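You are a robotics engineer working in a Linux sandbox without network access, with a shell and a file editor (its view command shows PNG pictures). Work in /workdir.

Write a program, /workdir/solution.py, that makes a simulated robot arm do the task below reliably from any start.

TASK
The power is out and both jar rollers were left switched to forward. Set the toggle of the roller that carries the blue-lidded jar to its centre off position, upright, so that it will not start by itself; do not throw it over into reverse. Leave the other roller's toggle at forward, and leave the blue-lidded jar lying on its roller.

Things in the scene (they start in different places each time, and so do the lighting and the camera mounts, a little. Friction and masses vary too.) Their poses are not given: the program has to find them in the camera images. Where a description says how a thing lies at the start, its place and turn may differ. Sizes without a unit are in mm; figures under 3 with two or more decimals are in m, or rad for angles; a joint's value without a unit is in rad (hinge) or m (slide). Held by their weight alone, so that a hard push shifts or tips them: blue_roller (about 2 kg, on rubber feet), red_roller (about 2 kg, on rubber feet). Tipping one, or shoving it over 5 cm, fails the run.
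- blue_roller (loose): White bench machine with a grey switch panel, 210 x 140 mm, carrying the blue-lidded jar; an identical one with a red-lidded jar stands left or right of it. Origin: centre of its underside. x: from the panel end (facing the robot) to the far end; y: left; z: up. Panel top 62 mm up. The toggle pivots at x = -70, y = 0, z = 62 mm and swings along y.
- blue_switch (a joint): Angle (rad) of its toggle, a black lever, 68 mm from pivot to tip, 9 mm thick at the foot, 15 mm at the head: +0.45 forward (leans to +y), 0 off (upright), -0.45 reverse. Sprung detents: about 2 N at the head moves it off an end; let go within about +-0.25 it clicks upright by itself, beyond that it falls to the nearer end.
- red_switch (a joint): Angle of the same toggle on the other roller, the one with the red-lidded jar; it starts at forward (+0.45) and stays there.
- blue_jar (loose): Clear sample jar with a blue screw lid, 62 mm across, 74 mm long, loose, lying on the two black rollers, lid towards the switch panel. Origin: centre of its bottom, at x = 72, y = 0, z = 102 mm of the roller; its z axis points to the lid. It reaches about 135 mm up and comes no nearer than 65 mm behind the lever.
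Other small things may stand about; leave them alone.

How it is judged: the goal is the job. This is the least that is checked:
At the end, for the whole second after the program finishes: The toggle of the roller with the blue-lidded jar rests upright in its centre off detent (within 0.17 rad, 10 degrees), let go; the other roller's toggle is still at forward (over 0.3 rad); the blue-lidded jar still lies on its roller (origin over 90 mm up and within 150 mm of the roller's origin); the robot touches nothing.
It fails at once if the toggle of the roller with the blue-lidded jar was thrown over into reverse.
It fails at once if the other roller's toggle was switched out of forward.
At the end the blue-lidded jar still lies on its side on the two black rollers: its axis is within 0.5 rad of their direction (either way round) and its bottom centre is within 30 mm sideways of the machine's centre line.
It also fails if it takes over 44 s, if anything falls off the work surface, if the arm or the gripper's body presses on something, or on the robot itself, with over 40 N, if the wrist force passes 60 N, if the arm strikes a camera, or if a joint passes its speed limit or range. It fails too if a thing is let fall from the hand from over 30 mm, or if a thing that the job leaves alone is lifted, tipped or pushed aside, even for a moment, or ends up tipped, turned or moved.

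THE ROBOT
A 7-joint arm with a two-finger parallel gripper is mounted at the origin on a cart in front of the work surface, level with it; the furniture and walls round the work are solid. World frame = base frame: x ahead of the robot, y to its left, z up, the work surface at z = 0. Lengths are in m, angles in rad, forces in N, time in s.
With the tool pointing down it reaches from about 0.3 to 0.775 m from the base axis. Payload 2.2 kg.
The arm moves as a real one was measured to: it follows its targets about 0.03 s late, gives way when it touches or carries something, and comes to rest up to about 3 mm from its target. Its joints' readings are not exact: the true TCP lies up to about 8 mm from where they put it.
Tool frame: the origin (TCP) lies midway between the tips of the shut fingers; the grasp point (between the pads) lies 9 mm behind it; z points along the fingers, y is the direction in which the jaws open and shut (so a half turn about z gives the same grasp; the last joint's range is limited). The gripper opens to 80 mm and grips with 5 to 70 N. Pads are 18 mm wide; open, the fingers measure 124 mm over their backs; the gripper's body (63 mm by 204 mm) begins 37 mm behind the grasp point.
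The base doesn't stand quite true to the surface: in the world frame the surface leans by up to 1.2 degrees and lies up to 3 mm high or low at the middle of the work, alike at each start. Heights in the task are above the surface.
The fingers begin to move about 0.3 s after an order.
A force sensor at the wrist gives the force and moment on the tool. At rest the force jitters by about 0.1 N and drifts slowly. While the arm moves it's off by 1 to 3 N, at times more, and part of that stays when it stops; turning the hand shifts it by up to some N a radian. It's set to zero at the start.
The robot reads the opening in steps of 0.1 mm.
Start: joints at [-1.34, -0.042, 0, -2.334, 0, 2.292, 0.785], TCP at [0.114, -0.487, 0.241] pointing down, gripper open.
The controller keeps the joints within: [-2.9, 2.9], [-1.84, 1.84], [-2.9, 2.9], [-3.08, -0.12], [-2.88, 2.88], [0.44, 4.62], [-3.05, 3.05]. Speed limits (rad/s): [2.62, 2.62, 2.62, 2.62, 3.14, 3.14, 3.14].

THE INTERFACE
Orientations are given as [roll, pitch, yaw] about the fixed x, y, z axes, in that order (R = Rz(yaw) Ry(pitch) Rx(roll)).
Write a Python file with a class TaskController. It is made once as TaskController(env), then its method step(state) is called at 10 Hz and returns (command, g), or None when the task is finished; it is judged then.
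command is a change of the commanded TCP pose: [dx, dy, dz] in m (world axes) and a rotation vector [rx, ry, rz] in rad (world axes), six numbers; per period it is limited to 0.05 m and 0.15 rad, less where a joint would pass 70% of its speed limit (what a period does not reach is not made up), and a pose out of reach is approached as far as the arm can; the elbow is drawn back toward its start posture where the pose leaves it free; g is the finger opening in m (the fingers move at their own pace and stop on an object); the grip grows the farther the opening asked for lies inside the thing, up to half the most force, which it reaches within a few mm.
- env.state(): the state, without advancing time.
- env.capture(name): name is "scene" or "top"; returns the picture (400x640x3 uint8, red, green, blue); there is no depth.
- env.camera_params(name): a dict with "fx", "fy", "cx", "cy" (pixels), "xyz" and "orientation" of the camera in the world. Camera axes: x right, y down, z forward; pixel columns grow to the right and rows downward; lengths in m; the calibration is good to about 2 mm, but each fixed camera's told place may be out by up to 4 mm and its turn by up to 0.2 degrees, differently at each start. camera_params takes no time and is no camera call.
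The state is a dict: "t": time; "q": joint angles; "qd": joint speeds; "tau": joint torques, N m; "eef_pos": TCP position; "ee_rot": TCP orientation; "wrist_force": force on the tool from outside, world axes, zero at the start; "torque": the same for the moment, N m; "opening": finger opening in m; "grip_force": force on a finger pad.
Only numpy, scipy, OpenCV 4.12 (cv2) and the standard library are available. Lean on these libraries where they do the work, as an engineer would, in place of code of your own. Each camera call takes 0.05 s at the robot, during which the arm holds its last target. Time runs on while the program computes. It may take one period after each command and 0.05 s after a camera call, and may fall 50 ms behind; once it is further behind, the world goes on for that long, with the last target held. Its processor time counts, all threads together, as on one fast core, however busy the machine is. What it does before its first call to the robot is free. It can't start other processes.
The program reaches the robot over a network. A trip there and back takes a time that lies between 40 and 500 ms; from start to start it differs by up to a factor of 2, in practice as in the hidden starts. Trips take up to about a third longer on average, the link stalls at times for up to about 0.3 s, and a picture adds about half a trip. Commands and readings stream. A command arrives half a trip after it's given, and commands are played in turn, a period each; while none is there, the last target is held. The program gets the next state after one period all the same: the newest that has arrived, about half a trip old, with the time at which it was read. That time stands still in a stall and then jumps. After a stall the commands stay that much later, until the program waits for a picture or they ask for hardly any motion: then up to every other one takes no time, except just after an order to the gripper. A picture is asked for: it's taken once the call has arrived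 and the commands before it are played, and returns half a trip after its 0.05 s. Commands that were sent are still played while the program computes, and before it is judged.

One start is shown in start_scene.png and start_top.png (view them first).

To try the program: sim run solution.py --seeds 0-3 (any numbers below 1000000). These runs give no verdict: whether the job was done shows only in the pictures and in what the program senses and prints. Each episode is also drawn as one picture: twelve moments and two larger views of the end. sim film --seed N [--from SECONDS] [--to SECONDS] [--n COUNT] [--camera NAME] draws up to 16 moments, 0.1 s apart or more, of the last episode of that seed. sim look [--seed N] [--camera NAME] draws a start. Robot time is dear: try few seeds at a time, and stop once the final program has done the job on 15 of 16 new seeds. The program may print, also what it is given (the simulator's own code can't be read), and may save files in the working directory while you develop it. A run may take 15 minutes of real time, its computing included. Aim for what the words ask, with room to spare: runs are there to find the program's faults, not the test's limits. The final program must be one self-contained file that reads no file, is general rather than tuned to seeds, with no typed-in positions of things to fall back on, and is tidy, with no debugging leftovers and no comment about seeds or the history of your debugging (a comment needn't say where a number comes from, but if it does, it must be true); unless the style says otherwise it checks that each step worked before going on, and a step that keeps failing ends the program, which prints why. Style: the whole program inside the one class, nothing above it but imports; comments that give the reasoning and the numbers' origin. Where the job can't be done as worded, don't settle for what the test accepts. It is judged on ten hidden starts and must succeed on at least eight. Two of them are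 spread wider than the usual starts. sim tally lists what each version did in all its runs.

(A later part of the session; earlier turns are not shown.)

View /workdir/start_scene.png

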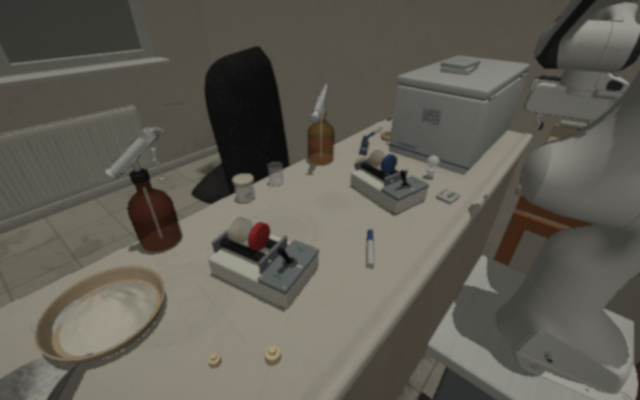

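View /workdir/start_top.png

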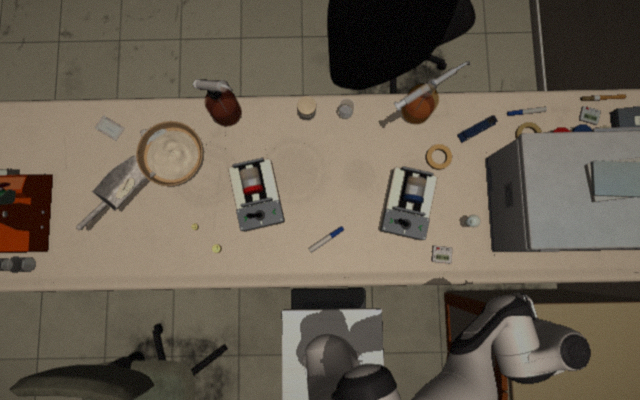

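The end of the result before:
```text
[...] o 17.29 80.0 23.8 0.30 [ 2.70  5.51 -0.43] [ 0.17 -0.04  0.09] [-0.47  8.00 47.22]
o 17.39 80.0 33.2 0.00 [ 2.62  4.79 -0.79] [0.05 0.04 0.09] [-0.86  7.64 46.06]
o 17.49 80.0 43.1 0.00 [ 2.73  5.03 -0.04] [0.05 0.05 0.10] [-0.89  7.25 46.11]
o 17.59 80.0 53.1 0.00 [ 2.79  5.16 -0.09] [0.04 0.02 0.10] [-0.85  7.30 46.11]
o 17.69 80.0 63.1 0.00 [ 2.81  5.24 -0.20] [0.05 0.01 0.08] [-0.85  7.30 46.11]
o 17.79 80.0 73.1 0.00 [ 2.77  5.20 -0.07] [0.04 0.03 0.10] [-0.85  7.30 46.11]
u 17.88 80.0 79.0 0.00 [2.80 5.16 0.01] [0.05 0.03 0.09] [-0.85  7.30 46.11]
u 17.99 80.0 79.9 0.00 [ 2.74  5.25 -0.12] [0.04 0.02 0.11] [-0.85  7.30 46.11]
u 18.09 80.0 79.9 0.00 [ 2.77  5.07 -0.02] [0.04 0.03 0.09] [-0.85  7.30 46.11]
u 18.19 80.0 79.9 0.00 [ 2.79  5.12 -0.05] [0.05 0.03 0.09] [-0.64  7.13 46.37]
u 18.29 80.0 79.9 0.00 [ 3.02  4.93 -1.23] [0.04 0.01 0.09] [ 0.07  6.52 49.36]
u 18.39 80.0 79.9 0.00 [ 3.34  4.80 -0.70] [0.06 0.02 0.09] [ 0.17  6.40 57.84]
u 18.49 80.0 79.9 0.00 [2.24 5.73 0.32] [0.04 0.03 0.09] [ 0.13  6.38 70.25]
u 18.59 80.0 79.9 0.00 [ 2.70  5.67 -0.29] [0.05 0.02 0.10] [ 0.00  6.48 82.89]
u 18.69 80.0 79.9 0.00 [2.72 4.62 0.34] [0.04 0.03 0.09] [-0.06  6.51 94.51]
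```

View /workdir/pics/film_12_1.png

```bash
cd /workdir; sim film --seed 1 --from 9 --to 12 --n 4; sim film --seed 1 --from 9 --to 12 --n 2 --camera scene;  sim film --seed 1 --from 9 --to 12 --n 2 --camera foo
```

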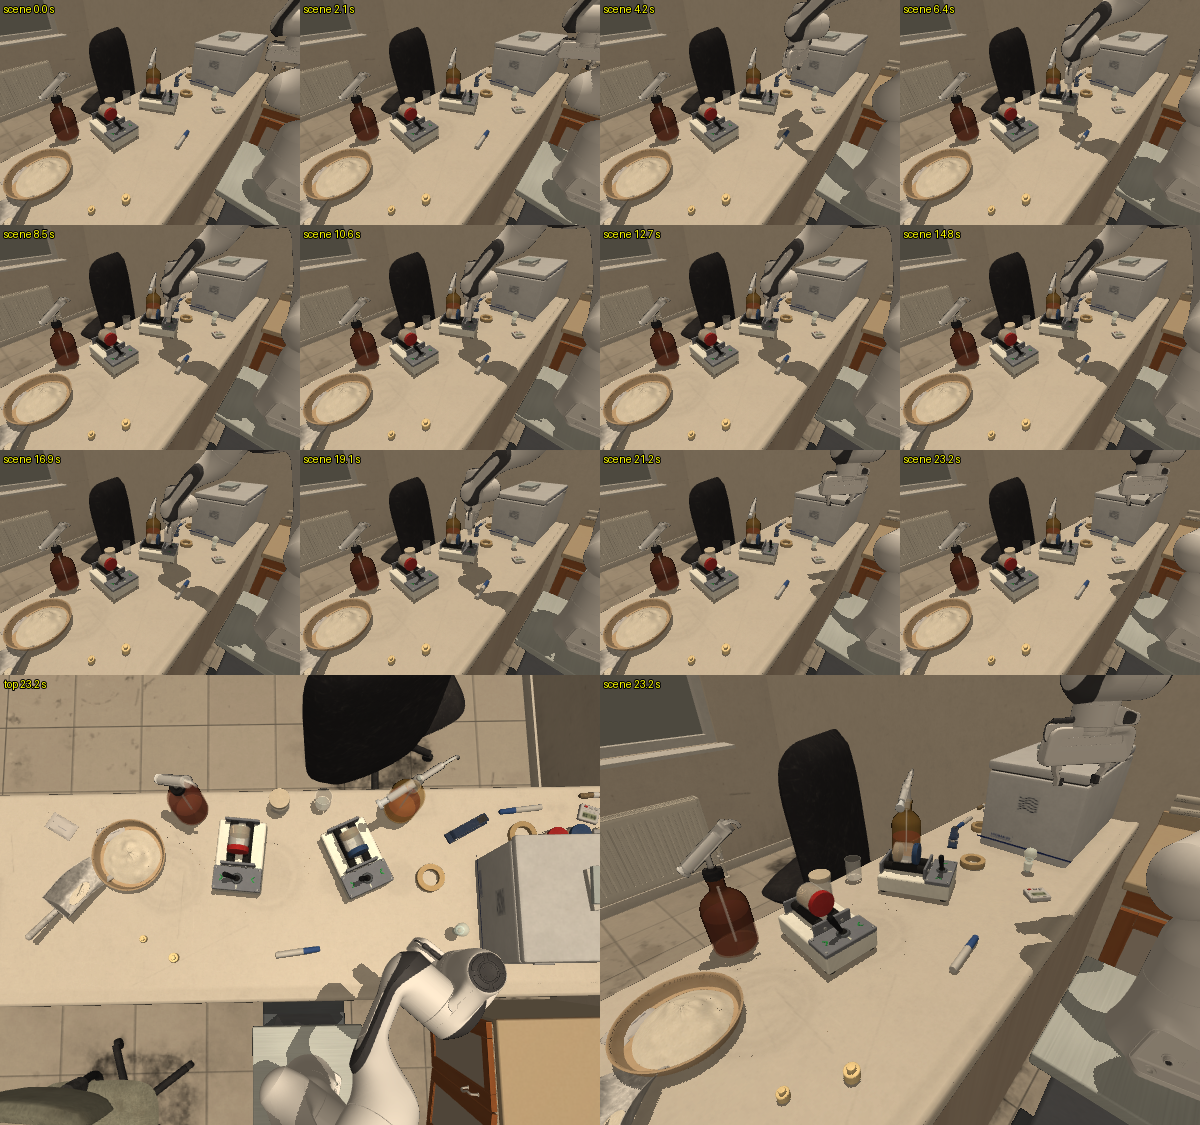

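```text
picture: /workdir/pics/part_0_1.png
picture: /workdir/pics/part_1_1.png
refused: cameras: scene, top
```

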